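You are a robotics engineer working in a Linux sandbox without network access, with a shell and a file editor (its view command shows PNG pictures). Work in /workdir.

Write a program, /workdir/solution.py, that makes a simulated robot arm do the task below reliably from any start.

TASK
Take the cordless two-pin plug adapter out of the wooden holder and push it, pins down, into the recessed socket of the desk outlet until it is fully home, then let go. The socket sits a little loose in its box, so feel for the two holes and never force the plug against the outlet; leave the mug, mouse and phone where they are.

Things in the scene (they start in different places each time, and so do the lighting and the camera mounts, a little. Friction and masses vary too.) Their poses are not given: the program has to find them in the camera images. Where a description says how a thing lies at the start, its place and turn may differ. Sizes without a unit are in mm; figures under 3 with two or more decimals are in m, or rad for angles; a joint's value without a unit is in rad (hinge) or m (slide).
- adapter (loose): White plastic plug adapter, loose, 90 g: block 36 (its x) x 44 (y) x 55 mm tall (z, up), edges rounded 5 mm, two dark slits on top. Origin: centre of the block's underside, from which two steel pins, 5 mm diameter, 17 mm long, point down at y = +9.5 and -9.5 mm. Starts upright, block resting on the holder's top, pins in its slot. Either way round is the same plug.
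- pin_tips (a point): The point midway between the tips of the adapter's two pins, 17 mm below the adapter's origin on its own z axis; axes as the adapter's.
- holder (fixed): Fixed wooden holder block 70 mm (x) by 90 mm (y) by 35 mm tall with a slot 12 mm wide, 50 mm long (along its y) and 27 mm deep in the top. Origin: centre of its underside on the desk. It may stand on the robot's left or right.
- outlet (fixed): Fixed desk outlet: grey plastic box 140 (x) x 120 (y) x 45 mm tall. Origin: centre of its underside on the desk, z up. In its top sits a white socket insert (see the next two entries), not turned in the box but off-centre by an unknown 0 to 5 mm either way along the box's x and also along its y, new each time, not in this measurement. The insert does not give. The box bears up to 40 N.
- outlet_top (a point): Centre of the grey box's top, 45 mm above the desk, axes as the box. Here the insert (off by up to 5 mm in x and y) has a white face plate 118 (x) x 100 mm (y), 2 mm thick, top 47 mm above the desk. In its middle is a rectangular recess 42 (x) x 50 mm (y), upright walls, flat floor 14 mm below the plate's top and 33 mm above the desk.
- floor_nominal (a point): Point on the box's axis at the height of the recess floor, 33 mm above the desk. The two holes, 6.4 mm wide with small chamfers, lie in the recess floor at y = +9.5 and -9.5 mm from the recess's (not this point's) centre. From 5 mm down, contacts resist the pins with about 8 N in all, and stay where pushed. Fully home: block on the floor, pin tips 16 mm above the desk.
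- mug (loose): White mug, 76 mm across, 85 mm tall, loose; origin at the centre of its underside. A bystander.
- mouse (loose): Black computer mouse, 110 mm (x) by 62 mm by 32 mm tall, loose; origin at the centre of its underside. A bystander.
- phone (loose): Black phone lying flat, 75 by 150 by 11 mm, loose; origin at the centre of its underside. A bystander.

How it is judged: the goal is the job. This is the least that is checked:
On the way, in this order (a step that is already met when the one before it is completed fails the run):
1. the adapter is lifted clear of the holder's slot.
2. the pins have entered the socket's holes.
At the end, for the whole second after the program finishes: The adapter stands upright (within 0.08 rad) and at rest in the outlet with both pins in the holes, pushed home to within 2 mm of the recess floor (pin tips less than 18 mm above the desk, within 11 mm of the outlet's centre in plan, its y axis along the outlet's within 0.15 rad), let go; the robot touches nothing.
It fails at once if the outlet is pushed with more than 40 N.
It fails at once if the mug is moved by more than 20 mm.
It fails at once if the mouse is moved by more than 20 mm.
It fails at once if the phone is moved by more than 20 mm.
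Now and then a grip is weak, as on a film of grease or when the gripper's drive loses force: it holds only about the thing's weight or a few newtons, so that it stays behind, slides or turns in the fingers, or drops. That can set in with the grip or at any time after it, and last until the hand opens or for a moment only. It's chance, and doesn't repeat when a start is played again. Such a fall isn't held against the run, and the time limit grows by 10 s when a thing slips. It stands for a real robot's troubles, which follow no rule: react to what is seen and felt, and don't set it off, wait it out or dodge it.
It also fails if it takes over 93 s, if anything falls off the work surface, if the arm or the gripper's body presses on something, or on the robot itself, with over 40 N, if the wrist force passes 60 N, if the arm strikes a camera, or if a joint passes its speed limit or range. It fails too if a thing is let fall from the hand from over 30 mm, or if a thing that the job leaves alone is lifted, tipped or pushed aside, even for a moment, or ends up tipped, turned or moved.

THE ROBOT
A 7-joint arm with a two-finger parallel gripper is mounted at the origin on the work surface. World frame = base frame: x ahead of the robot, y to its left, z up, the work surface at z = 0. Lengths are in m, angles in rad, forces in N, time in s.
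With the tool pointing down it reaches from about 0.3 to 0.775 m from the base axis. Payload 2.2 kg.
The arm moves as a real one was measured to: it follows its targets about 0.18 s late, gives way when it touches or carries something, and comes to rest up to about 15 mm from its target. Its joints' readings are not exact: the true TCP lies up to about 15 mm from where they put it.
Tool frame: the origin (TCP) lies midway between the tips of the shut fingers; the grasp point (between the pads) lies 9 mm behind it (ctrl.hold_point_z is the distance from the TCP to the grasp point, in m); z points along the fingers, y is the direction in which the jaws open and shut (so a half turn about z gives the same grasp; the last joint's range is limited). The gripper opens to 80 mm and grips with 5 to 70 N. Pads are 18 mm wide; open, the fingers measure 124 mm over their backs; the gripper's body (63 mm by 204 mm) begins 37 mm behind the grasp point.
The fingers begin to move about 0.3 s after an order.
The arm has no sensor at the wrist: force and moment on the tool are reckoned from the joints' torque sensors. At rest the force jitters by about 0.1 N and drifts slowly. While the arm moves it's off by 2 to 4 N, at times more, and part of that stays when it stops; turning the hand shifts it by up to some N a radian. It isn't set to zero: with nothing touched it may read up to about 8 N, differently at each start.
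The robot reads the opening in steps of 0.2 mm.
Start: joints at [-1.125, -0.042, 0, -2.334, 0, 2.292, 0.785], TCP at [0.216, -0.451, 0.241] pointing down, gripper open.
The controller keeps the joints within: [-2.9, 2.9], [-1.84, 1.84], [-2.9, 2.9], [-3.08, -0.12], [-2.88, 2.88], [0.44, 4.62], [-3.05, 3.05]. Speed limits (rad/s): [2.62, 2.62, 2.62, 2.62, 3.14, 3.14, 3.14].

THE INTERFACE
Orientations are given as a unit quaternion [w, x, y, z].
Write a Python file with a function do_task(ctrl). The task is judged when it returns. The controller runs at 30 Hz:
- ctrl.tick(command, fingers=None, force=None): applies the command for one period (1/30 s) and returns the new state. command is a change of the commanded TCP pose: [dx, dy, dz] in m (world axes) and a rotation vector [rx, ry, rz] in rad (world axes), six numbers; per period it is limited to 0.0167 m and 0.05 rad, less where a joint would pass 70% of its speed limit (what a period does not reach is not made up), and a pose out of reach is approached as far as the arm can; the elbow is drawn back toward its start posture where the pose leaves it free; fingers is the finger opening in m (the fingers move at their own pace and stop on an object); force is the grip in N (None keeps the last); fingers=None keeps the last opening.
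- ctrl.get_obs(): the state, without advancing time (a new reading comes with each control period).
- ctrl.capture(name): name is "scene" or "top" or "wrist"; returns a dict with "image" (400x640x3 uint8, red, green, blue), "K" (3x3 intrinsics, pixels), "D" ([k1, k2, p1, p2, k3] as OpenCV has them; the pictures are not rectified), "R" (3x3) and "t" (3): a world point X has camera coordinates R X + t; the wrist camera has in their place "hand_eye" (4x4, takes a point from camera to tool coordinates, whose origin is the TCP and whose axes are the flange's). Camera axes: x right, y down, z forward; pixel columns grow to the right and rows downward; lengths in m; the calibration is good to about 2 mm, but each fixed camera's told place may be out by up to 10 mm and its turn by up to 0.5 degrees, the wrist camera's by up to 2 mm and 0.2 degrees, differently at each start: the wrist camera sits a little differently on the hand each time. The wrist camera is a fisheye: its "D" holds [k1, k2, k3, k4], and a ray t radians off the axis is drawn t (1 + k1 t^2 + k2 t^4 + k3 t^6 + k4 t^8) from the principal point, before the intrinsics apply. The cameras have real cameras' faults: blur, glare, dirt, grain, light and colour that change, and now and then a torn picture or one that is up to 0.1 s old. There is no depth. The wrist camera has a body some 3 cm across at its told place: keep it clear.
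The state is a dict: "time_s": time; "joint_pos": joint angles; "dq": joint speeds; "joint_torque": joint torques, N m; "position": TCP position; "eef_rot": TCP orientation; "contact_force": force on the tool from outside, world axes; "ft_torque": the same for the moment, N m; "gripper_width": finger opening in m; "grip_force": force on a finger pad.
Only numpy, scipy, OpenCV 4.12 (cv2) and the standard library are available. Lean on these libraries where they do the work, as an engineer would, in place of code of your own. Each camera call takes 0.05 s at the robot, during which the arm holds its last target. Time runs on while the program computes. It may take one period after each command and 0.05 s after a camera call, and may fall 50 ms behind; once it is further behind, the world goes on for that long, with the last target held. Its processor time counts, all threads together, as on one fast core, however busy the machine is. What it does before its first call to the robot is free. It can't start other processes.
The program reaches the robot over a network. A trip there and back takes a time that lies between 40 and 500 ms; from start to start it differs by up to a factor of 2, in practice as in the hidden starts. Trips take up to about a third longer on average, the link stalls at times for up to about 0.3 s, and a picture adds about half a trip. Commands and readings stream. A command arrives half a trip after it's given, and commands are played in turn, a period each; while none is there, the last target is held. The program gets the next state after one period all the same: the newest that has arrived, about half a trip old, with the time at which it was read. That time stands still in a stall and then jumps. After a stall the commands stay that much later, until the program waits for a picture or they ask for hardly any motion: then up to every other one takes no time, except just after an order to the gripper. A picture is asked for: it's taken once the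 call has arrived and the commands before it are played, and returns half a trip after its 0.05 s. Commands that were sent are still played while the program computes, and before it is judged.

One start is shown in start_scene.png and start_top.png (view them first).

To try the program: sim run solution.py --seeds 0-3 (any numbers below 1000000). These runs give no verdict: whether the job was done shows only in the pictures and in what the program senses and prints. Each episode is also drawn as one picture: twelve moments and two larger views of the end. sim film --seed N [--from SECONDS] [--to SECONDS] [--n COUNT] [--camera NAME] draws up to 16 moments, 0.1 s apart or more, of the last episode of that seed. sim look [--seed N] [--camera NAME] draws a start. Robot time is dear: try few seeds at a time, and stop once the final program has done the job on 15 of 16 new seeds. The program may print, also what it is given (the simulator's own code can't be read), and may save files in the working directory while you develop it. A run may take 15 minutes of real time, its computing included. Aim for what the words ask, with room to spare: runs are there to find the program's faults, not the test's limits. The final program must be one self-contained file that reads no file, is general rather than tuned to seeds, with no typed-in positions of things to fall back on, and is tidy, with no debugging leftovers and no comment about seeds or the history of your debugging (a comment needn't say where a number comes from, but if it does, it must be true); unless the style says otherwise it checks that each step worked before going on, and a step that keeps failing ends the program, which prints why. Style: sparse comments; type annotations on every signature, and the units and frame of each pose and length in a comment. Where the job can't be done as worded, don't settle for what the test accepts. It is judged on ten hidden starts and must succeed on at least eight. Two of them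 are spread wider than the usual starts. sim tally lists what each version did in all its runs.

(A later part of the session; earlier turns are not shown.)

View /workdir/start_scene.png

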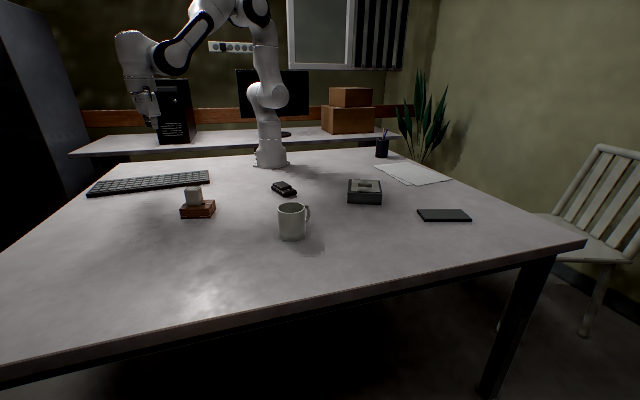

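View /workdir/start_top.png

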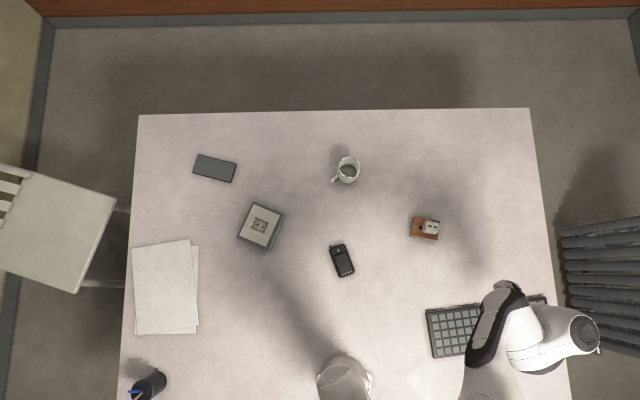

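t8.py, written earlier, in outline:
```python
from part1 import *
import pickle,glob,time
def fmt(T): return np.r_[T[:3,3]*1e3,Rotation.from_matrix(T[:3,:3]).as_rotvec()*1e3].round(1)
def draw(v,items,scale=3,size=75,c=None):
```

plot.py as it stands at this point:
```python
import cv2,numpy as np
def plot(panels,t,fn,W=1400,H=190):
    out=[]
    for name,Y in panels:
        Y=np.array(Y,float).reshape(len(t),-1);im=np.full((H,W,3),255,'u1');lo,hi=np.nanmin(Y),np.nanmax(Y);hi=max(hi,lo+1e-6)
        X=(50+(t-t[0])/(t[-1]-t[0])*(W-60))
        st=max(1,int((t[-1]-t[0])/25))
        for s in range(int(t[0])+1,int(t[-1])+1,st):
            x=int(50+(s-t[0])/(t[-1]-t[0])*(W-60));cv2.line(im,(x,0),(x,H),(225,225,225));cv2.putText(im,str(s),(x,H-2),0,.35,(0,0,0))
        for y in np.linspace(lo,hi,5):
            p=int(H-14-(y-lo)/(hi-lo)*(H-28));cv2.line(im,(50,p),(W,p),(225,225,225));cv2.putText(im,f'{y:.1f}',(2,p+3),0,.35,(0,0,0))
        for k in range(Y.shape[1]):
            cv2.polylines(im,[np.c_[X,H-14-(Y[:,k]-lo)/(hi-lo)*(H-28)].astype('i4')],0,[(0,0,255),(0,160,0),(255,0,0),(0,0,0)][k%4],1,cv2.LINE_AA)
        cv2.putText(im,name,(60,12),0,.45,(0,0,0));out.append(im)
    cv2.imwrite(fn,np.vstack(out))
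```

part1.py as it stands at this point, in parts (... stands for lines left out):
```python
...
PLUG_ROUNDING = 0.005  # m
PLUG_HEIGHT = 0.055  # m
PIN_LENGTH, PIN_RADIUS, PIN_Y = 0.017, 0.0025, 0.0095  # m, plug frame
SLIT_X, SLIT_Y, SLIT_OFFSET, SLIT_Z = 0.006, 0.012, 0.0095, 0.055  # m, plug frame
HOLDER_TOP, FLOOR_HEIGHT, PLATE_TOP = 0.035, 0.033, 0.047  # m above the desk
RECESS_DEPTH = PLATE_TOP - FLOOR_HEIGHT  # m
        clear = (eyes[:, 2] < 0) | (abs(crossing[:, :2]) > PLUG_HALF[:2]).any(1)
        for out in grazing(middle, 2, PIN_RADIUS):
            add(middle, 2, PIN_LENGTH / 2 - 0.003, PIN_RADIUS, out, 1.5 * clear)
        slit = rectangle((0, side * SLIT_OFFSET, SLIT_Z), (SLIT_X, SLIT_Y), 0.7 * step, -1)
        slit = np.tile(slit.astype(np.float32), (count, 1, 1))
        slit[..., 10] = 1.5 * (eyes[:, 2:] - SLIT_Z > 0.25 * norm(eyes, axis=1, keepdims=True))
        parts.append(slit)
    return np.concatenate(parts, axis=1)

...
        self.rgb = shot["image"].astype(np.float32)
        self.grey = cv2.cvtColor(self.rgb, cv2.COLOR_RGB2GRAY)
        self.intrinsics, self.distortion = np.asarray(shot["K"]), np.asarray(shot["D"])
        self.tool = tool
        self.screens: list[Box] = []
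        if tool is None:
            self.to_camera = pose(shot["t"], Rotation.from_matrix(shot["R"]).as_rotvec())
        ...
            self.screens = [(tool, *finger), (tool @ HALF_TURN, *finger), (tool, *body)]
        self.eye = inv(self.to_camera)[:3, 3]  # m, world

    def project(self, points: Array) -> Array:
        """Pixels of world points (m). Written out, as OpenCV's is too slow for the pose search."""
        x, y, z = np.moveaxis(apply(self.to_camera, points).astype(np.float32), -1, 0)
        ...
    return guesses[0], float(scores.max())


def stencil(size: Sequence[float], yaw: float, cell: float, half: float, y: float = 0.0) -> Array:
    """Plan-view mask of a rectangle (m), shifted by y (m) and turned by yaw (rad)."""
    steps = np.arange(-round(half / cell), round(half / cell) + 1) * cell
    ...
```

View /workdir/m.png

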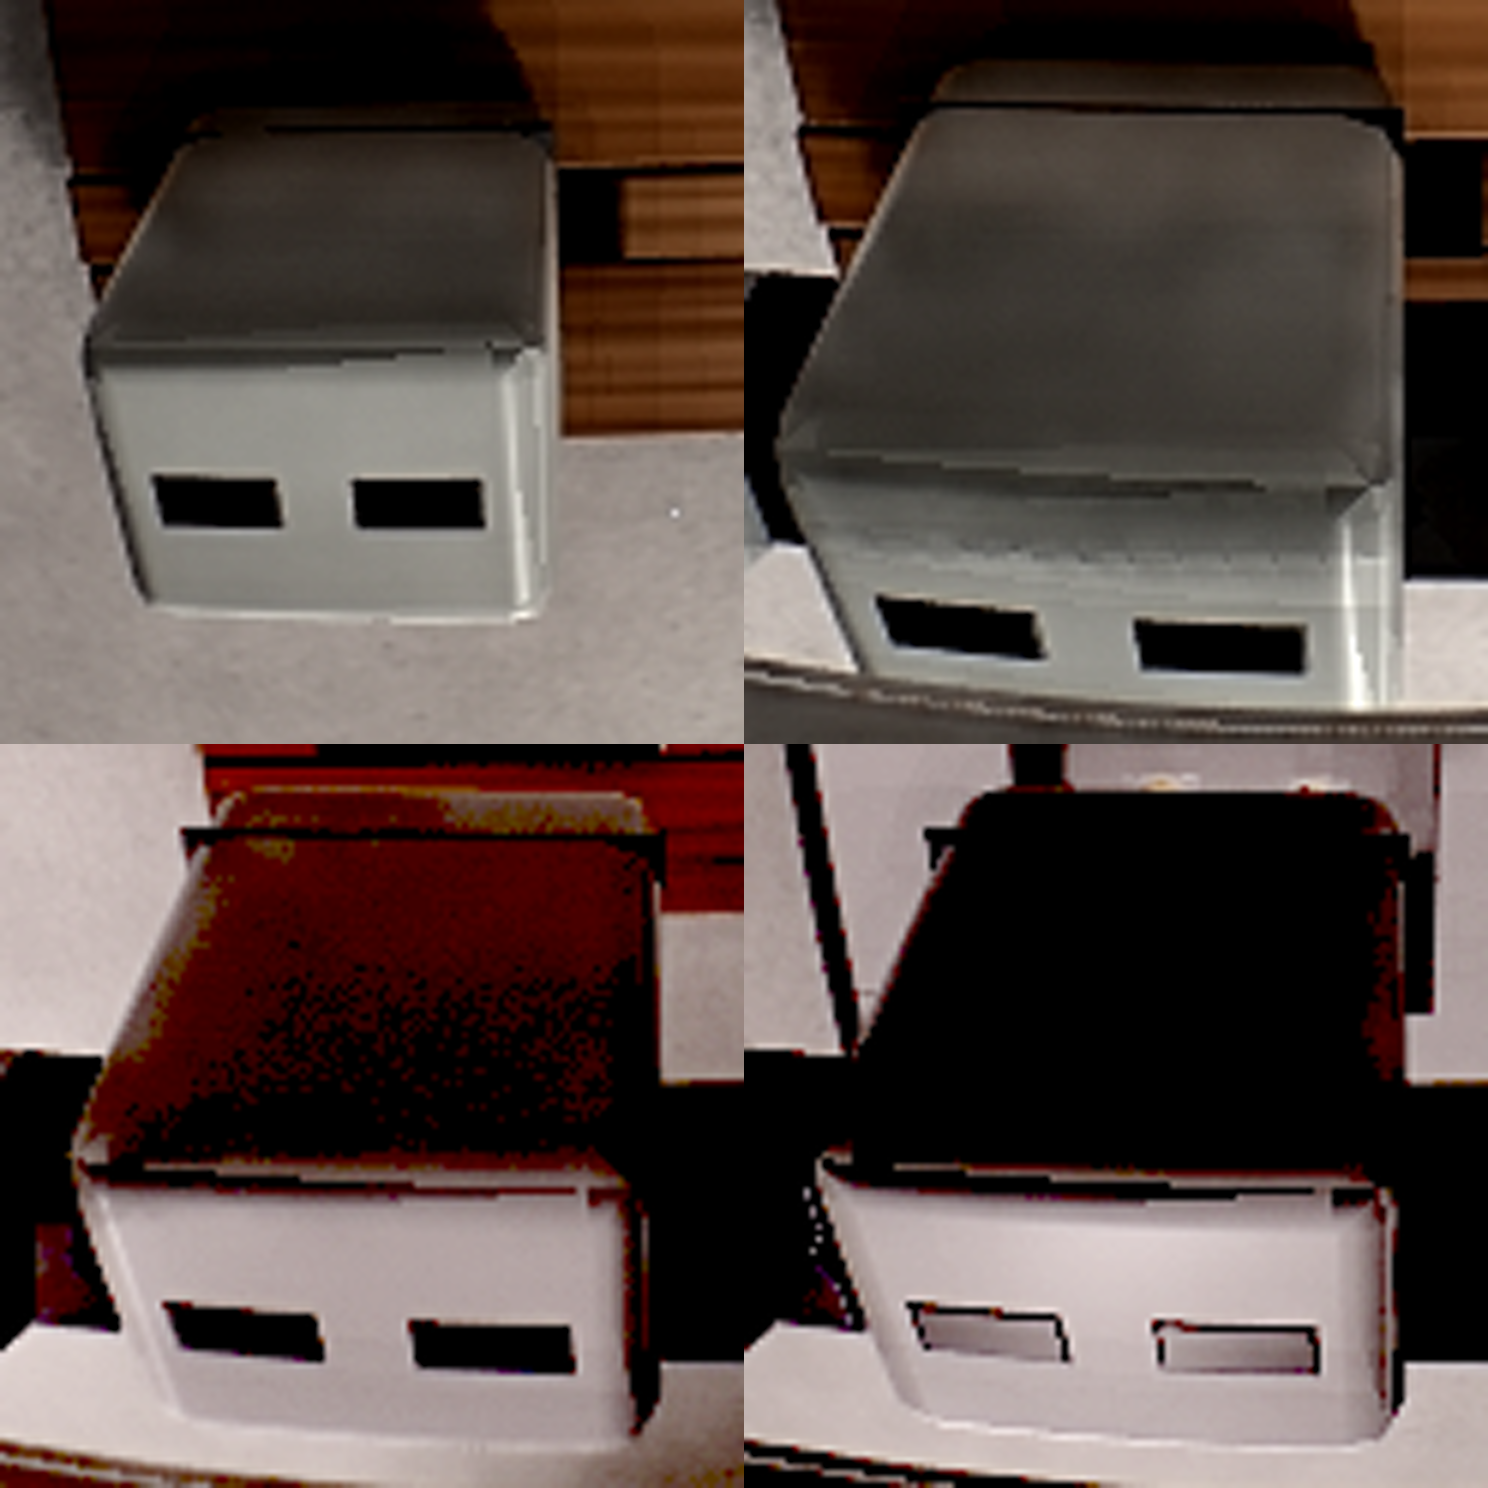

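```bash
cd /workdir; python3 - <<'E'
s=open('part1.py').read()
s=s.replace('''SLIT_X, SLIT_Y, SLIT_OFFSET, SLIT_Z = 0.006, 0.012, 0.0095, 0.055  # m, plug frame''','''SLIT_X, SLIT_Y, SLIT_OFFSET, SLIT_RISE = 0.006, 0.012, 0.0095, 0.0004  # m, plug frame''')
s=s.replace('''(0, side * SLIT_OFFSET, SLIT_Z)''','''(0, side * SLIT_OFFSET, PLUG_HEIGHT)''')
s=s.replace('''        slit[..., 10] = 1.5 * (eyes[:, 2:] - SLIT_Z > 0.25 * norm(eyes, axis=1, keepdims=True))
''','''        slit[..., 2] += SLIT_RISE * (((eyes[:, None] - slit[..., :3]) * slit[..., 6:9]).sum(-1) < 0)
        slit[..., 10] = 1.5 * (eyes[:, 2] - PLUG_HEIGHT > 0.25 * norm(eyes, axis=1))[:, None]
''')
s=s.replace('''        self.tool = tool
''','''        self.shot, self.tool, self.opening = shot, tool, opening
''')
s=s.replace('''    def project(self''','''    def in_tool_frame(self) -> "View":
        """The same wrist picture with the tool frame in place of the world."""
        return View(self.shot, np.eye(4), self.opening)

    def project(self''')
a=s.index('def fit(');b=s.index('def stencil')
s=s[:a]+'''def fit(views: Sequence[View], guess: Array, model: Model, spread: Sequence[float],
        reaches: Sequence[float], screens: Sequence[Box] = ()) -> tuple[Array, float]:
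    """World pose that lays a model on the pictures' edges, and the share of it that matches.

    spread is the doubt in the guess along and about its own axes (m, rad); reaches are the search
    ranges (px) of the passes. A seventh unknown is how far bright areas bleed into dark ones (px).
    """
    x, prior = np.zeros(7), np.r_[spread, 0.2] ** -2.0
    for reach in reaches:
        frame, models = guess @ pose(x[:3], x[3:6]), []
        for view in views:
            edges = model(apply(inv(frame), view.eye[None])[0])
            hidden = blocked(apply(frame, edges[:, :3]), view.eye, [*view.screens, *screens])
            models.append(edges[(edges[:, 10] > 0) & ~hidden])
        if min(map(len, models)) < 12:
            return guess, 0.0
        hits = [find_edges(view, frame, edges, reach) for view, edges in zip(views, models)]
        found, normals, strength, sign = map(np.concatenate, zip(*hits))
        trust = 2 * strength * np.concatenate(models)[:, 10]

        def residual(state: Array) -> Array:
            at = guess @ pose(state[:3], state[3:6])
            pixels = np.concatenate([v.project(apply(at, m[:, :3])) for v, m in zip(views, models)])
            return ((pixels - found) * normals).sum(1) + state[6] * sign

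        miss = residual(x)
        slope = np.stack([(residual(x + 2e-4 * e) - miss) / 2e-4 for e in np.eye(7)], 1)
        for tightness in (2, 3, 4, 5):
            weight = trust / (1 + (miss * tightness / reach) ** 2) ** 2
            normal = slope.T @ (weight[:, None] * slope) + np.diag(prior)
            x = x - np.linalg.solve(normal, slope.T @ (weight * miss) + prior * x)
            miss = residual(x)
    return guess @ pose(x[:3], x[3:6]), float(np.mean((abs(miss) < 0.8) & (strength > 0.05)))


def score_plug(view: View, plugs: Array, blur: float, screens: Sequence[Box] = ()) -> Array:
    """How well each world pose of the plug matches the picture's edges, smoothed by blur (px)."""
    smooth = cv2.GaussianBlur(np.sqrt(view.grey + 6), (0, 0), blur)
    slope = np.dstack([cv2.Sobel(smooth, -1, *d, scale=blur / 8) for d in ((1, 0), (0, 1))])
    slope /= np.sqrt((slope ** 2).sum(2, keepdims=True) + 0.12 ** 2)
    edges = plug_edges(apply(inv(plugs), view.eye[None])[:, 0], 0.005)
    edges = edges[:, edges[..., 10].any(0)]
    pixels, normals = view.edge_pixels(plugs, edges)
    rise = (sample(slope, pixels) * normals).sum(-1)
    match = np.where(edges[..., 9] == 0, abs(rise), -1.5 * edges[..., 9] * rise)
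    seen = ~blocked(apply(plugs, edges[..., :3]), view.eye, [*view.screens, *screens])
    return ((match - 0.25) * edges[..., 10] * seen).sum(1)


def mutated(plugs: Array, spread: Sequence[float]) -> Array:
    """Plug poses moved at random about the block's centre; spread in m and rad, plug axes."""
    noise = RNG.normal(size=(len(plugs), 6)) * spread * RNG.uniform(0.2, 1.3, (len(plugs), 1))
    return plugs @ CENTRE @ pose(noise[:, :3], noise[:, 3:]) @ inv(CENTRE)


def search_plug(view: View, guesses: Array, spread: Sequence[float], blurs: Sequence[float],
                screens: Sequence[Box] = ()) -> tuple[Array, float]:
    """Best world pose of the plug, bred from guesses over rounds of less blur (px), and its score."""
    for blur in blurs:
        scores = score_plug(view, guesses, blur, screens)
        elite = guesses[np.argsort(-scores)[:40]]
        children = mutated(np.tile(elite, (10, 1, 1)), np.multiply(spread, blur / blurs[0]))
        guesses = np.concatenate([elite, children])
    return guesses[0], float(scores.max())


'''+s[b:]
open('part1.py','w').write(s)
E
cat > part2.py <<'E'
# ---------------------------------------------------------------- the arm

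# Modified Denavit-Hartenberg rows: a (m), d (m), alpha (rad).
LINKS = ((0, 0.333, 0), (0, 0, -np.pi / 2), (0, 0.316, np.pi / 2), (0.0825, 0, np.pi / 2),
         (-0.0825, 0.384, -np.pi / 2), (0, 0, np.pi / 2), (0.088, 0, np.pi / 2))
FLANGE = pose((0, 0, 0.2192), (0, 0, -np.pi / 4))  # the TCP in the last joint's frame
# The arm acts like springs at the tool (N/m, N m/rad) and joints (N m/rad), with dry friction (N m).
TOOL_STIFFNESS = np.diag([400, 400, 400, 15, 15, 15])
JOINT_STIFFNESS = np.diag([40, 30, 50, 25, 35, 25, 10])
JOINT_FRICTION = np.array([0.5, 1.1, 0.55, 1.2, 0.55, 0.8, 0.4])
BUMP_FORCE = 18.0  # N


class Mishap(Exception):
    """Something went wrong that a fresh look at the plug may put right."""


def kinematics(joints: Array) -> tuple[Array, Array]:
    """World pose of the TCP and its Jacobian (world axes) for joint angles (rad)."""
    frame, frames = np.eye(4), []
    for (a, d, alpha), angle in zip(LINKS, joints):
        ca, sa, c, s = np.cos(alpha), np.sin(alpha), np.cos(angle), np.sin(angle)
        frame = frame @ np.array([[c, -s, 0, a], [s * ca, c * ca, -sa, -sa * d],
                                  [s * sa, c * sa, ca, ca * d], [0, 0, 0, 1]])
        frames.append(frame)
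    tool, axes, origins = frame @ FLANGE, np.array(frames)[:, :3, 2], np.array(frames)[:, :3, 3]
    return tool, np.c_[np.cross(axes, tool[:3, 3] - origins), axes].T


class Arm:
    """Motion, gripper and wrist camera. All goals are world poses of the TCP."""

    def __init__(self, ctrl: Any) -> None:
        self.ctrl = ctrl
        self.state = ctrl.get_obs()
        self.command = self.tool
        self.trim = np.zeros(6)  # learnt offset of the command from the goal; m, rad, world axes
        self.assist = np.zeros(6)  # further offset that takes up joint friction; likewise
        self.held_width: Optional[float] = None  # m

    @property
    def tool(self) -> Array:
        turn = Rotation.from_quat(self.state["eef_rot"], scalar_first=True)
        return pose(self.state["position"], turn.as_rotvec())

    @property
    def force(self) -> Array:
        return np.asarray(self.state["contact_force"])

    def send(self, command: Array, **gripper: float) -> None:
        change = difference(command, self.command)
        change /= max(1.0, norm(change[:3]) / 0.016, norm(change[3:]) / 0.048)
        self.state = self.ctrl.tick(change, **gripper)
        self.command = displaced(self.command, change)
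        if self.held_width and self.state["gripper_width"] < self.held_width - 0.006:
            self.held_width = None
            raise Mishap("the plug slipped out of the fingers")

    def wait(self, seconds: float) -> None:
        for _ in range(round(seconds / DT)):
            self.send(self.command)

    def guard(self, free_force: Array, limit: float = BUMP_FORCE) -> None:
        """Drop the load on the tool and give up the step if the force (N) strays too far."""
        if norm(self.force - free_force) > limit:
            self.move(self.tool, guarded=False)
            raise Mishap("the hand met an unexpected force")

    def move(self, goal: Array, speed: float = 0.25, guarded: bool = True) -> None:
        """Smooth straight move at a mean speed (m/s), without feedback."""
        start, free_force = self.command, self.force
        if norm(goal[:3, 3] - start[:3, 3]) > 0.15:
            self.trim[:] = 0
        self.assist[:] = 0
        change = difference(displaced(goal, self.trim), start)
        length = norm(change[:3])
        seconds = max(length / speed, norm(change[3:]) / 0.7, np.sqrt(4 * length), 0.2)
        for u in np.linspace(0, 1, round(seconds / DT) + 1)[1:]:
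            self.send(displaced(start, change * u * u * (3 - 2 * u)))
            if guarded:
                self.guard(free_force)

    def steer(self, goal: Array, point: Array, velocity: Sequence[float] = (0, 0, 0),
              level_only: bool = False, push: float = 0.0) -> Array:
        """One period of feedback on a point (pose, tool frame); returns its error (m, rad, world).

        velocity (m/s, world) is that of the goal. With level_only the height is not corrected, and
        the sideways give under a downward push (N) at the point is cancelled.
        """
        tool = self.tool
        error = difference(goal @ point, tool @ point)
        if level_only:
            error[2] = 0
        lever = tool[:3, :3] @ point[:3, 3]
        wanted = np.r_[error[:3] - np.cross(error[3:] / 2, lever), error[3:] / 2]
        self.trim += DT * np.clip(wanted, *np.outer((-1, 1), [0.004] * 3 + [0.03] * 3))
        jacobian = kinematics(self.state["joint_pos"])[1]
        give = jacobian @ inv(jacobian.T @ TOOL_STIFFNESS @ jacobian + JOINT_STIFFNESS)
        travel = np.linalg.pinv(jacobian) @ (wanted + 0.7 * np.r_[velocity, 0, 0, 0])
        sag = give @ jacobian.T @ np.r_[0, 0, -push, np.cross(lever, (0, 0, -push))]
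        sag[2] = 0
        friction = give @ (0.55 * JOINT_FRICTION * np.clip(travel / 0.004, -1, 1))
        self.assist += 0.5 * (friction + sag + 0.2 * wanted - self.assist)
        self.send(displaced(goal, self.trim + self.assist))
        return error

    def settle(self, goal: Array, tolerance: float, point: Array = np.eye(4),
               speed: float = 0.1, patience: float = 2.0) -> None:
        """Move, then correct for up to patience (s) until the point is within tolerance (m)."""
        free_force, good = self.force, 0
        self.move(goal, speed)
        self.wait(0.4)
        for _ in range(round(patience / DT)):
            error = self.steer(goal, point)
            self.guard(free_force)
            close = norm(error[:3] * (1, 1, 0.5)) < tolerance and norm(error[3:]) < 0.025
            good = good + 1 if close else 0
            if good > 5:
                break

    def look(self) -> View:
        """A wrist picture taken at rest."""
        recent = []
        for _ in range(45):
            self.send(self.command)
            recent.append(self.state["position"])
            if len(recent) > 8 and np.ptp(recent[-6:], axis=0).max() < 0.0004:
                break
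        shot = self.ctrl.capture("wrist")
        self.state = self.ctrl.get_obs()
        return View(shot, self.tool, self.state["gripper_width"])

    def fingers(self, opening: float, force: Optional[float] = None) -> None:
        """Order an opening (m) and a grip (N), and wait for the fingers to stop."""
        self.held_width = None
        self.send(self.command, fingers=opening, force=force)
        widths = [self.state["gripper_width"]]
        for _ in range(75):
            self.send(self.command)
            widths.append(self.state["gripper_width"])
            moved = abs(widths[-1] - widths[0]) > 0.003
            if abs(widths[-1] - opening) < 0.002 or (moved and np.ptp(widths[-12:]) < 0.0005):
                break


# ---------------------------------------------------------------- the job

GRIP_FORCE = 60.0  # N
OPENING = 0.078  # m
GRASP = pose((0, 0, 0.031)) @ FLIP  # the TCP in the plug frame
CARRY_HEIGHT = 0.105  # m, pin tips above the desk: clears the mug
FEEL_FORCE, SEAT_FORCE, FORCE_LIMIT = 5.0, 19.0, 30.0  # N on the outlet
ATTEMPTS = 6


def plate_box(socket: Array) -> Box:
    """The part of the outlet that can hide a plug's foot, for a socket's world pose."""
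    return socket, np.array([0.021, -0.06, -0.03]), np.array([0.07, 0.06, RECESS_DEPTH])


class Job:
    """The steps of the task and what is known so far."""

    def __init__(self, ctrl: Any) -> None:
        self.arm = Arm(ctrl)
        self.socket = self.holder = np.eye(4)  # world poses; the holder's is that of its top
        self.plug = np.eye(4)  # world pose at which the plug is expected when not held
        self.hand = inv(GRASP)  # pose of the held plug, tool frame
        self.hand_views: list[View] = []

    def survey(self) -> None:
        """Find the holder and the outlet from above, then the socket from close by."""
        desk = np.array([0.525, 0.0]), (0.375, 0.6), 0.004, np.arange(24) * np.pi / 24
        for _ in range(4):
            self.overhead = View(self.arm.ctrl.capture("top"))
            socket, socket_score = match_socket(self.overhead, *desk)
            holder, holder_score = match_holder(self.overhead, *desk)
            if socket_score > 0.55 and holder_score > 0.06:
                break
        else:
            raise Failure("the outlet or the holder is not in the overhead picture")
        self.plug = self.holder = facing_out(holder)
        socket = facing_out(socket)
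        for height in (0.13, 0.17, 0.11):
            self.arm.move(socket @ pose((0, 0, height)) @ FLIP, 0.3)
            view = self.arm.look()
            yaws = heading(socket) + np.linspace(-0.2, 0.2, 9)
            rough, _ = match_socket(view, socket[:3, 3], (0.13, 0.13), 0.002, yaws)
            self.socket, quality = fit([view], rough, lambda eye: SOCKET_EDGES,
                                       [0.01] * 3 + [0.03] * 3, (8, 5, 3, 2))
            if quality > 0.55:
                return
        raise Failure("the socket cannot be made out from close by")

    def track_socket(self, view: View, plug: Array, doubt: float) -> None:
        """Refresh the socket's pose, known to doubt (m), with the plug at a world pose."""
        reaches = (10, 6, 3, 2) if doubt > 0.002 else (4, 3, 2)
        socket, quality = fit([view], self.socket, lambda eye: SOCKET_EDGES,
                              [doubt, doubt, doubt / 2] + [2 * doubt] * 3, reaches, [plug_box(plug)])
        if quality > 0.35:
            self.socket = socket

    def track_hand(self, view: View, screens: Sequence[Box] = ()) -> bool:
        """Refresh the plug's pose in the hand; tells whether it has slid or turned there."""
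        screens = [(inv(view.tool) @ frame, lower, upper) for frame, lower, upper in screens]
        view = view.in_tool_frame()
        spread = [0.001, 0.001, 0.001, 0.003, 0.02, 0.003]
        kept, _ = fit([view], self.hand, plug_model, spread, (2, 2), screens)
        guesses = mutated(np.tile(self.hand, (2000, 1, 1)), [0.004, 0.0007, 0.008, 0, 0.1, 0])
        moved, _ = search_plug(view, guesses, [0.001, 0.0005, 0.001, 0, 0.02, 0],
                               (2, 1.6, 1.3, 1), screens)
        moved, _ = fit([view], moved, plug_model, spread, (3, 2), screens)
        kept_score, moved_score = score_plug(view, np.array([kept, moved]), 1, screens)
        newest = moved if moved_score > max(1.15 * kept_score, kept_score + 6) else kept
        top = pose((0, 0, PLUG_HEIGHT))
        pixels = [view.project((plug @ top)[None, :3, 3]) for plug in (newest, self.hand)]
        slipped = bool(norm(pixels[0] - pixels[1]) > 1.5)
        self.hand_views = [view] if slipped else [*self.hand_views[-2:], view]
        self.hand, _ = fit(self.hand_views, squared(newest if slipped else self.hand), plug_model,
                           [0.001, 0.001, 0.001, 0.004, 0.012, 0.004], (2, 2), screens)
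        return slipped

    def find_plug(self) -> Array:
        """World pose of the free plug, looked for where it is expected."""
        arm = self.arm
        for height in (0.125, 0.15):
            arm.move(self.plug @ pose((-0.01, 0, height)) @ FLIP, 0.3)
            view = arm.look()
            rough, score = match_slits(view, self.plug)
            guesses = mutated(np.tile(rough, (600, 1, 1)), [0.003, 0.002, 0.005, 0.01, 0.01, 0.04])
            rough, _ = search_plug(view, guesses, [0.001, 0.001, 0.002, 0.005, 0.005, 0.02], (1.6, 1.3, 1))
            plug, quality = fit([view], rough, plug_model, [0.005] * 3 + [0.01, 0.01, 0.05], (3, 2))
            if score > 0.5 and quality > 0.5:
                return plug
        raise Failure("the plug cannot be found")

    def grasp(self, plug: Array) -> None:
        """Take the plug at a world pose by its narrow sides."""
        arm = self.arm
        arm.settle(plug @ pose((0, 0, 0.042)) @ GRASP, 0.003, speed=0.15, patience=0.7)
        view = arm.look()
        guesses = mutated(np.tile(plug, (600, 1, 1)), [0.002, 0.002, 0.002, 0.005, 0.005, 0.02])
        plug, _ = search_plug(view, guesses, [0.001] * 3 + [0.003, 0.003, 0.01], (2, 1.4, 1))
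        self.plug, quality = fit([view], plug, plug_model, [0.003] * 3 + [0.012, 0.012, 0.03], (3, 2))
        if quality < 0.4:
            raise Mishap("lost sight of the plug on the way down")
        arm.settle(self.plug @ GRASP, 0.0015, speed=0.06, patience=1.5)
        for _ in range(2):
            self.hand, self.hand_views = squared(inv(arm.tool) @ self.plug), []
            self.hand[1, 3] = 0
            arm.fingers(0.0, GRIP_FORCE)
            width = arm.state["gripper_width"]
            if abs(width - 2 * PLUG_HALF[1]) > 0.004:
                raise Mishap("the fingers did not close on the plug")
            if arm.state["grip_force"] > GRIP_FORCE / 2:
                arm.held_width = width
                self.track_hand(arm.look())
                return
            print("the grip is weak: gripping again")
            arm.fingers(OPENING)
        raise Mishap("the grip stays weak")

    def tool_for(self, tips: Array) -> Array:
        """World pose of the TCP that puts the held plug's pin tips at a world pose."""
        return tips @ inv(self.hand @ TIPS)

    def tips_in_socket(self) -> Array:
        """Position (m) of the held plug's pin tips, socket frame."""
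        return (inv(self.socket) @ self.arm.tool @ self.hand @ TIPS)[:3, 3]

    def carry(self) -> None:
        """Lift the plug clear and bring it over the socket."""
        arm = self.arm
        start = arm.tool
        rise = CARRY_HEIGHT - (start @ self.hand @ TIPS)[2, 3]
        arm.move(raised(start, 0.03), 0.06)
        arm.move(raised(start, max(rise, 0.03) + 0.005), 0.15)
        self.plug = self.socket
        arm.move(self.tool_for(raised(self.socket, CARRY_HEIGHT - FLOOR_HEIGHT + 0.005)))
        view = arm.look()
        self.track_hand(view)
        self.track_socket(view, view.tool @ self.hand, 0.005)

    def align(self) -> None:
        """Hold the pin tips just above the face plate, over the holes."""
        for _ in range(3):
            over = self.socket @ pose((0, 0, RECESS_DEPTH + 0.006))
            self.arm.settle(self.tool_for(over), 0.001, self.hand @ TIPS, 0.06, 1.5)
            view = self.arm.look()
            self.track_hand(view)
            self.track_socket(view, view.tool @ self.hand, 0.002)
            if norm(self.tips_in_socket()[:2]) < 0.003:
                return
        raise Mishap("the plug cannot be brought over the holes")

    def feel(self) -> Array:
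        """Lower the pins and slide them lightly on the floor until they drop into the holes.

        Returns the force reading (N, world) from before the touch.
        """
        arm, point = self.arm, self.hand @ TIPS
        height = self.tips_in_socket()[2]  # m, of the goal over the floor
        free, sliding = [arm.force], 0.0
        while sliding < 7.0:
            tips = self.tips_in_socket()
            if tips[2] < -0.003:
                break
            if tips[2] > 0.003:
                free.append(arm.force)
            else:
                sliding += DT
            free_force = np.median(free[-15:], axis=0)
            arm.guard(free_force)
            load = (arm.force - free_force)[2]
            rate = np.clip(0.002 * (load - FEEL_FORCE), -0.01, 0.01)
            height += rate * DT
            if height < -0.04:
                raise Mishap("the plug does not go down")
            here, ahead = spiral(sliding - 1.5), spiral(sliding - 1.2)
            goal = self.tool_for(self.socket @ pose((*here, height)))
            velocity = self.socket[:3, :3] @ np.r_[(ahead - here) / 0.3, rate]
            arm.steer(goal, point, velocity, True, FEEL_FORCE * min(sliding, 1.0))
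        return free_force

    def enter(self) -> Array:
        """Get the pins into the holes. Returns the force reading (N, world) of the free hand."""
        for _ in range(3):
            self.align()
            free_force = self.feel()
            view = self.arm.look()
            self.track_hand(view, [plate_box(self.socket)])
            self.track_socket(view, view.tool @ self.hand, 0.001)
            if self.tips_in_socket()[2] < -0.0025:
                return free_force
            print("the pins have not found the holes")
            self.arm.move(raised(self.arm.tool, 0.012), 0.06)
        raise Failure("the pins do not find the holes")

    def seat(self, free_force: Array) -> None:
        """Push until the plug stops; free_force (N, world) is the reading of the free hand."""
        arm, point = self.arm, self.hand @ TIPS
        tips = self.tips_in_socket()
        height = tips[2] + (arm.command[2, 3] - arm.trim[2] - arm.assist[2] - arm.tool[2, 3])
        heights, trim = [], arm.trim.copy()
        for _ in range(round(7 / DT)):
            arm.guard(free_force, FORCE_LIMIT)
            load = (arm.force - free_force)[2]
            heights.append(self.tips_in_socket()[2])
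            stopped = len(heights) > 12 and np.ptp(heights[-12:]) < 0.0003
            if (stopped and load > SEAT_FORCE - 3) or heights[-1] < -PIN_LENGTH - 0.003:
                break
            rate = np.clip(0.002 * (load - SEAT_FORCE), -0.016, 0.01)
            height += rate * DT
            arm.trim[:] = trim
            arm.steer(self.tool_for(self.socket @ pose((*tips[:2], height))), point,
                      (0, 0, rate), True, max(load, 0.0))
        self.plug = arm.tool @ self.hand

    def let_go(self) -> None:
        """Take the load off, open the hand and back away along the fingers."""
        arm = self.arm
        arm.held_width = None
        rest = arm.tool
        arm.move(rest, 0.06, guarded=False)
        arm.fingers(OPENING)
        arm.move(rest @ pose((0, 0, -0.05)), 0.12, guarded=False)

    def check_seated(self) -> Array:
        """Pose of the released plug in the socket frame."""
        view = self.arm.look()
        self.track_socket(view, self.plug, 0.003)
        screens = [plate_box(self.socket)]
        guesses = self.socket @ pose(np.outer(np.linspace(-0.002, 0.017, 20), (0, 0, 1)))
        guesses = mutated(np.tile(guesses, (30, 1, 1)), [0.0007, 0.0007, 0.0005, 0.01, 0.02, 0.02])
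        rough, _ = search_plug(view, guesses, [0.0004] * 3 + [0.005] * 3, (1.6, 1.2, 1), screens)
        self.plug, quality = fit([view], rough, plug_model, [0.0005, 0.0005, 0.002, 0.01, 0.01, 0.02], (2, 2), screens)
        return inv(self.socket) @ self.plug

    def run(self) -> None:
        self.survey()
        for _ in range(ATTEMPTS):
            try:
                self.grasp(self.find_plug())
                self.carry()
                self.seat(self.enter())
                self.let_go()
                self.check_seated()
                return
            except Mishap as mishap:
                print(mishap)
                self.let_go()
        raise Failure(f"the plug is not home after {ATTEMPTS} attempts")


def squared(hand: Array) -> Array:
    """A plug pose in the tool frame, turned about its centre to lie flat between the pads."""
    centre = hand @ CENTRE
    pitch = np.arctan2(centre[0, 2], -centre[2, 2])
    return pose(centre[:3, 3]) @ FLIP @ pose(rotvec=(0, pitch, 0)) @ inv(CENTRE)


def spiral(seconds: float) -> Array:
    """Offset (m, socket frame) of the search after sliding for a time (s)."""
    t = max(seconds, 0.0)
    return min(0.0009 * t, 0.0035) * np.array([np.cos(4 * t), np.sin(4 * t)])


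def do_task(ctrl: Any) -> None:
    try:
        Job(ctrl).run()
    except (Failure, Mishap) as problem:
        print(f"stopped: {problem}")
E
cat > devtail.py <<'E'

import pickle,time as _t,traceback
def fmt(T): return ' '.join(f'{x:.1f}' for x in np.r_[T[:3,3]*1e3,Rotation.from_matrix(T[:3,:3]).as_rotvec()*1e3])
LOG=dict(ticks=[],shots=[],ev=[]);JOB=[];Q=[]
def _wrap(name):
    f=getattr(Job,name)
    def g(s,*a,**k):
        Q.clear()
        try: r=f(s,*a,**k)
        except Exception as e:
            print(f"{s.arm.state['time_s']:.1f} {name} RAISED {e}");raise
        x=''
        if name=='track_hand': x=f'{r} '+fmt(inv(FLIP)@s.hand)
        if name in('track_socket','survey'): x=fmt(s.socket)
        if name in('find_plug','check_seated') and r is not None: x=fmt(r)
        if name in('align','feel','seat','enter'): x=f'tips {np.round(s.tips_in_socket()*1e3,1)} F {np.round(s.arm.force,1)}'
        LOG['ev'].append(dict(name=name,t=s.arm.state['time_s'],shot=len(LOG['shots'])-1,socket=s.socket,hand=s.hand,plug=r if name=='find_plug' else s.plug,tick=len(LOG['ticks'])))
        if VERBOSE or name not in('track_socket','carry','let_go','enter'): print(f"{s.arm.state['time_s']:.1f} {name} {x} q{np.round(Q[-3:],2)}")
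        Q.clear()
        return r
    setattr(Job,name,g)
VERBOSE=False
for _n in [n for n in vars(Job) if n[0]!='_' and callable(getattr(Job,n)) and n not in('run','tool_for','tips_in_socket')]: _wrap(_n)
_fit=fit
def fit(*a,**k):
    r=_fit(*a,**k);Q.append(r[1]);return r
_send=Arm.send
def send(s,c,**k):
    try:_send(s,c,**k)
    finally: LOG['ticks'].append((s.command,s.state))
Arm.send=send
_V=View.__init__
def vinit(s,shot,tool=None,opening=0.):
    _V(s,shot,tool,opening)
    if not any(shot is x[0] for x in LOG['shots']): LOG['shots'].append((shot,tool,opening))
View.__init__=vinit
_do=do_task
EXTRA=None
def do_task(ctrl):
    try:
        _i=Job.__init__
        def init(s,c): _i(s,c);JOB.append(s)
        Job.__init__=init
        _do(ctrl)
        if EXTRA: EXTRA(JOB[-1])
    except Exception: print(traceback.format_exc())
    finally:
        fn=f'/workdir/d/r_{_t.time():.1f}.pkl';pickle.dump(LOG,open(fn,'wb'));print(fn)
E
cat > extra1.py <<'E'
def EXTRA(j):
    if LOG['ev'][-1]['name']!='check_seated': return
    LOG['calib']=len(LOG['shots'])
    for d in ((0,0,.034),(-.0,0,.075),(-.05,0,.075),(-.06,.04,.08),(0.02,-.04,.08)):
        if d[2]<.05: j.arm.settle(j.socket@pose(d)@FLIP,.003,patience=.3)
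        else: j.arm.move(j.socket@pose(d)@FLIP)
        j.arm.look()
E
cat part1.py part2.py devtail.py extra1.py > dev.py; sim run dev.py --seeds 2-3
```

```text
seed 2: ran (38.59 s, 1.08 s of it while the program computed)
  peaks (forces smoothed over 0.04 s; joint_speed as a share of its limit): {'wrist_N': 16.66, 'joint_speed': 0.25}
  printed:
    3.2 survey 579.7 -213.7 36.2 -26.9 -10.5 -428.4 q[1.]
    5.8 find_plug 612.6 215.3 37.4 -14.8 -17.8 -384.9 q[0.98]
    11.9 track_hand True -1.8 -0.6 -31.9 2.1 -1.2 0.3 q[0.86 0.87 0.94]
    11.9 grasp  q[]
    16.0 track_hand False -1.9 -0.6 -31.9 1.8 0.8 0.4 q[0.85 0.73 0.93]
    19.7 track_hand False -1.9 -0.5 -32.0 2.8 -0.1 0.1 q[0.84 0.81 0.9 ]
    19.7 align tips [ 0.1 -1.1 18.9] F [-0.7  1.8 -4.1] q[]
    22.6 feel tips [-1.   0.1 -3. ] F [ 0.6 -0.8 -2.7] q[]
    23.2 track_hand False -1.9 -0.4 -32.2 2.8 -4.5 0.9 q[0.85 0.79 0.85]
    26.2 seat tips [ -1.2  -0.5 -18.2] F [-0.9  0.8 13.2] q[]
    29.2 check_seated -1.8 -0.3 -0.4 8.3 35.0 -5.7 q[0.96]
    /workdir/d/r_1799216869.2.pkl
seed 3: ran (41.02 s, 1.15 s of it while the program computed)
  peaks (forces smoothed over 0.04 s; joint_speed as a share of its limit): {'wrist_N': 17.72, 'joint_speed': 0.53}
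  printed:
    3.8 survey 436.5 201.7 36.1 -8.0 -19.2 -318.5 q[1.]
    6.5 find_plug 402.2 -177.7 37.7 -18.0 -2.6 96.3 q[0.99]
    the grip is weak: gripping again
    14.5 track_hand False -0.7 -0.5 -30.5 1.9 -7.2 0.1 q[0.81 0.7  0.81]
    14.5 grasp  q[]
    18.7 track_hand False -0.7 -0.7 -30.6 0.0 -7.9 0.1 q[0.92 0.92 0.86]
    22.3 track_hand False -0.7 -0.7 -30.6 -0.7 -7.2 -0.5 q[0.94 0.93 0.89]
    22.3 align tips [ 1.  -2.5 18. ] F [-0.5  0.4 -0.1] q[]
    25.0 feel tips [-1.  -0.4 -3.1] F [0.6 1.4 0.5] q[]
    25.6 track_hand False -0.6 -0.8 -30.5 -2.1 -7.4 -1.5 q[0.86 0.68 0.91]
    28.5 seat tips [  0.2  -0.1 -17.1] F [-1.4 -0.8 17.1] q[]
    31.5 check_seated 0.7 -0.2 0.7 -2.5 8.4 -1.0 q[0.94]
    /workdir/d/r_1799216872.9.pkl
seed 2 drawn, picture: /workdir/pics/film_9_2.png
seed 3 drawn, picture: /workdir/pics/film_9_3.png
2 run
```

View /workdir/pics/film_9_2.png

```bash
cd /workdir; cat > show.py <<'E'
import sys
from t8 import *
from plot import plot
def load(f): return pickle.load(open(f,'rb'))
def traces(L,t0=0,t1=999,fn='m1.png'):
    T=[(c,o) for c,o in L['ticks'] if t0<=o['time_s']<=t1];t=np.array([o['time_s'] for c,o in T])
    ev=[e for e in L['ev'] if e['t']<=t[-1] and e['name'] in('align','feel')][-1];S=inv(ev['socket']);P=ev['hand']@pose((0,0,-.017))
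    A=np.array([S@pose(o['position'],Rotation.from_quat(o['eef_rot'],scalar_first=True).as_rotvec())@P for c,o in T]);C=np.array([S@c@P for c,o in T])
    plot([('xyz'[k],np.c_[C[:,k,3],A[:,k,3]].clip(*((-.012,.012) if k<2 else (-.06,.03)))*1e3) for k in range(3)]+[('rot',Rotation.from_matrix(A[:,:3,:3]).as_rotvec().clip(-.05,.05)*1e3),('F',[o['contact_force'] for c,o in T]),('w',[(o['gripper_width']*1e3,o['grip_force']) for c,o in T])],t,fn,H=170)
def pics(L,fn='m.png',sel=None):
    ims=[];done=set()
    for e in L['ev'][::-1]:
        if e['shot'] in done or e['name'] not in('survey','find_plug','track_hand','track_socket','check_seated'): continue
        done.add(e['shot']);v=View(*L['shots'][e['shot']])
        if v.tool is None: continue
        plug=v.tool@e['hand'] if v.opening<.05 else e['plug']
        im=draw(v,[(plug,plug_model,[]),(e['socket'],lambda x:SOCKET_EDGES,[plug_box(plug)])],2,120,(300,230));cv2.putText(im,f"{e['t']:.1f} {e['name']}",(5,15),0,.5,(0,255,255));ims.append(im)
    ims=ims[::-1];sheet(ims if sel is None else ims[sel],4,fn)
if __name__=='__main__':
    L=load(sys.argv[1]);pics(L)
    if len(sys.argv)>2: traces(L,float(sys.argv[2]),float(sys.argv[3]))
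E
python3 show.py d/r_1799216869.2.pkl 16 29
```

View /workdir/m.png

View /workdir/m1.png

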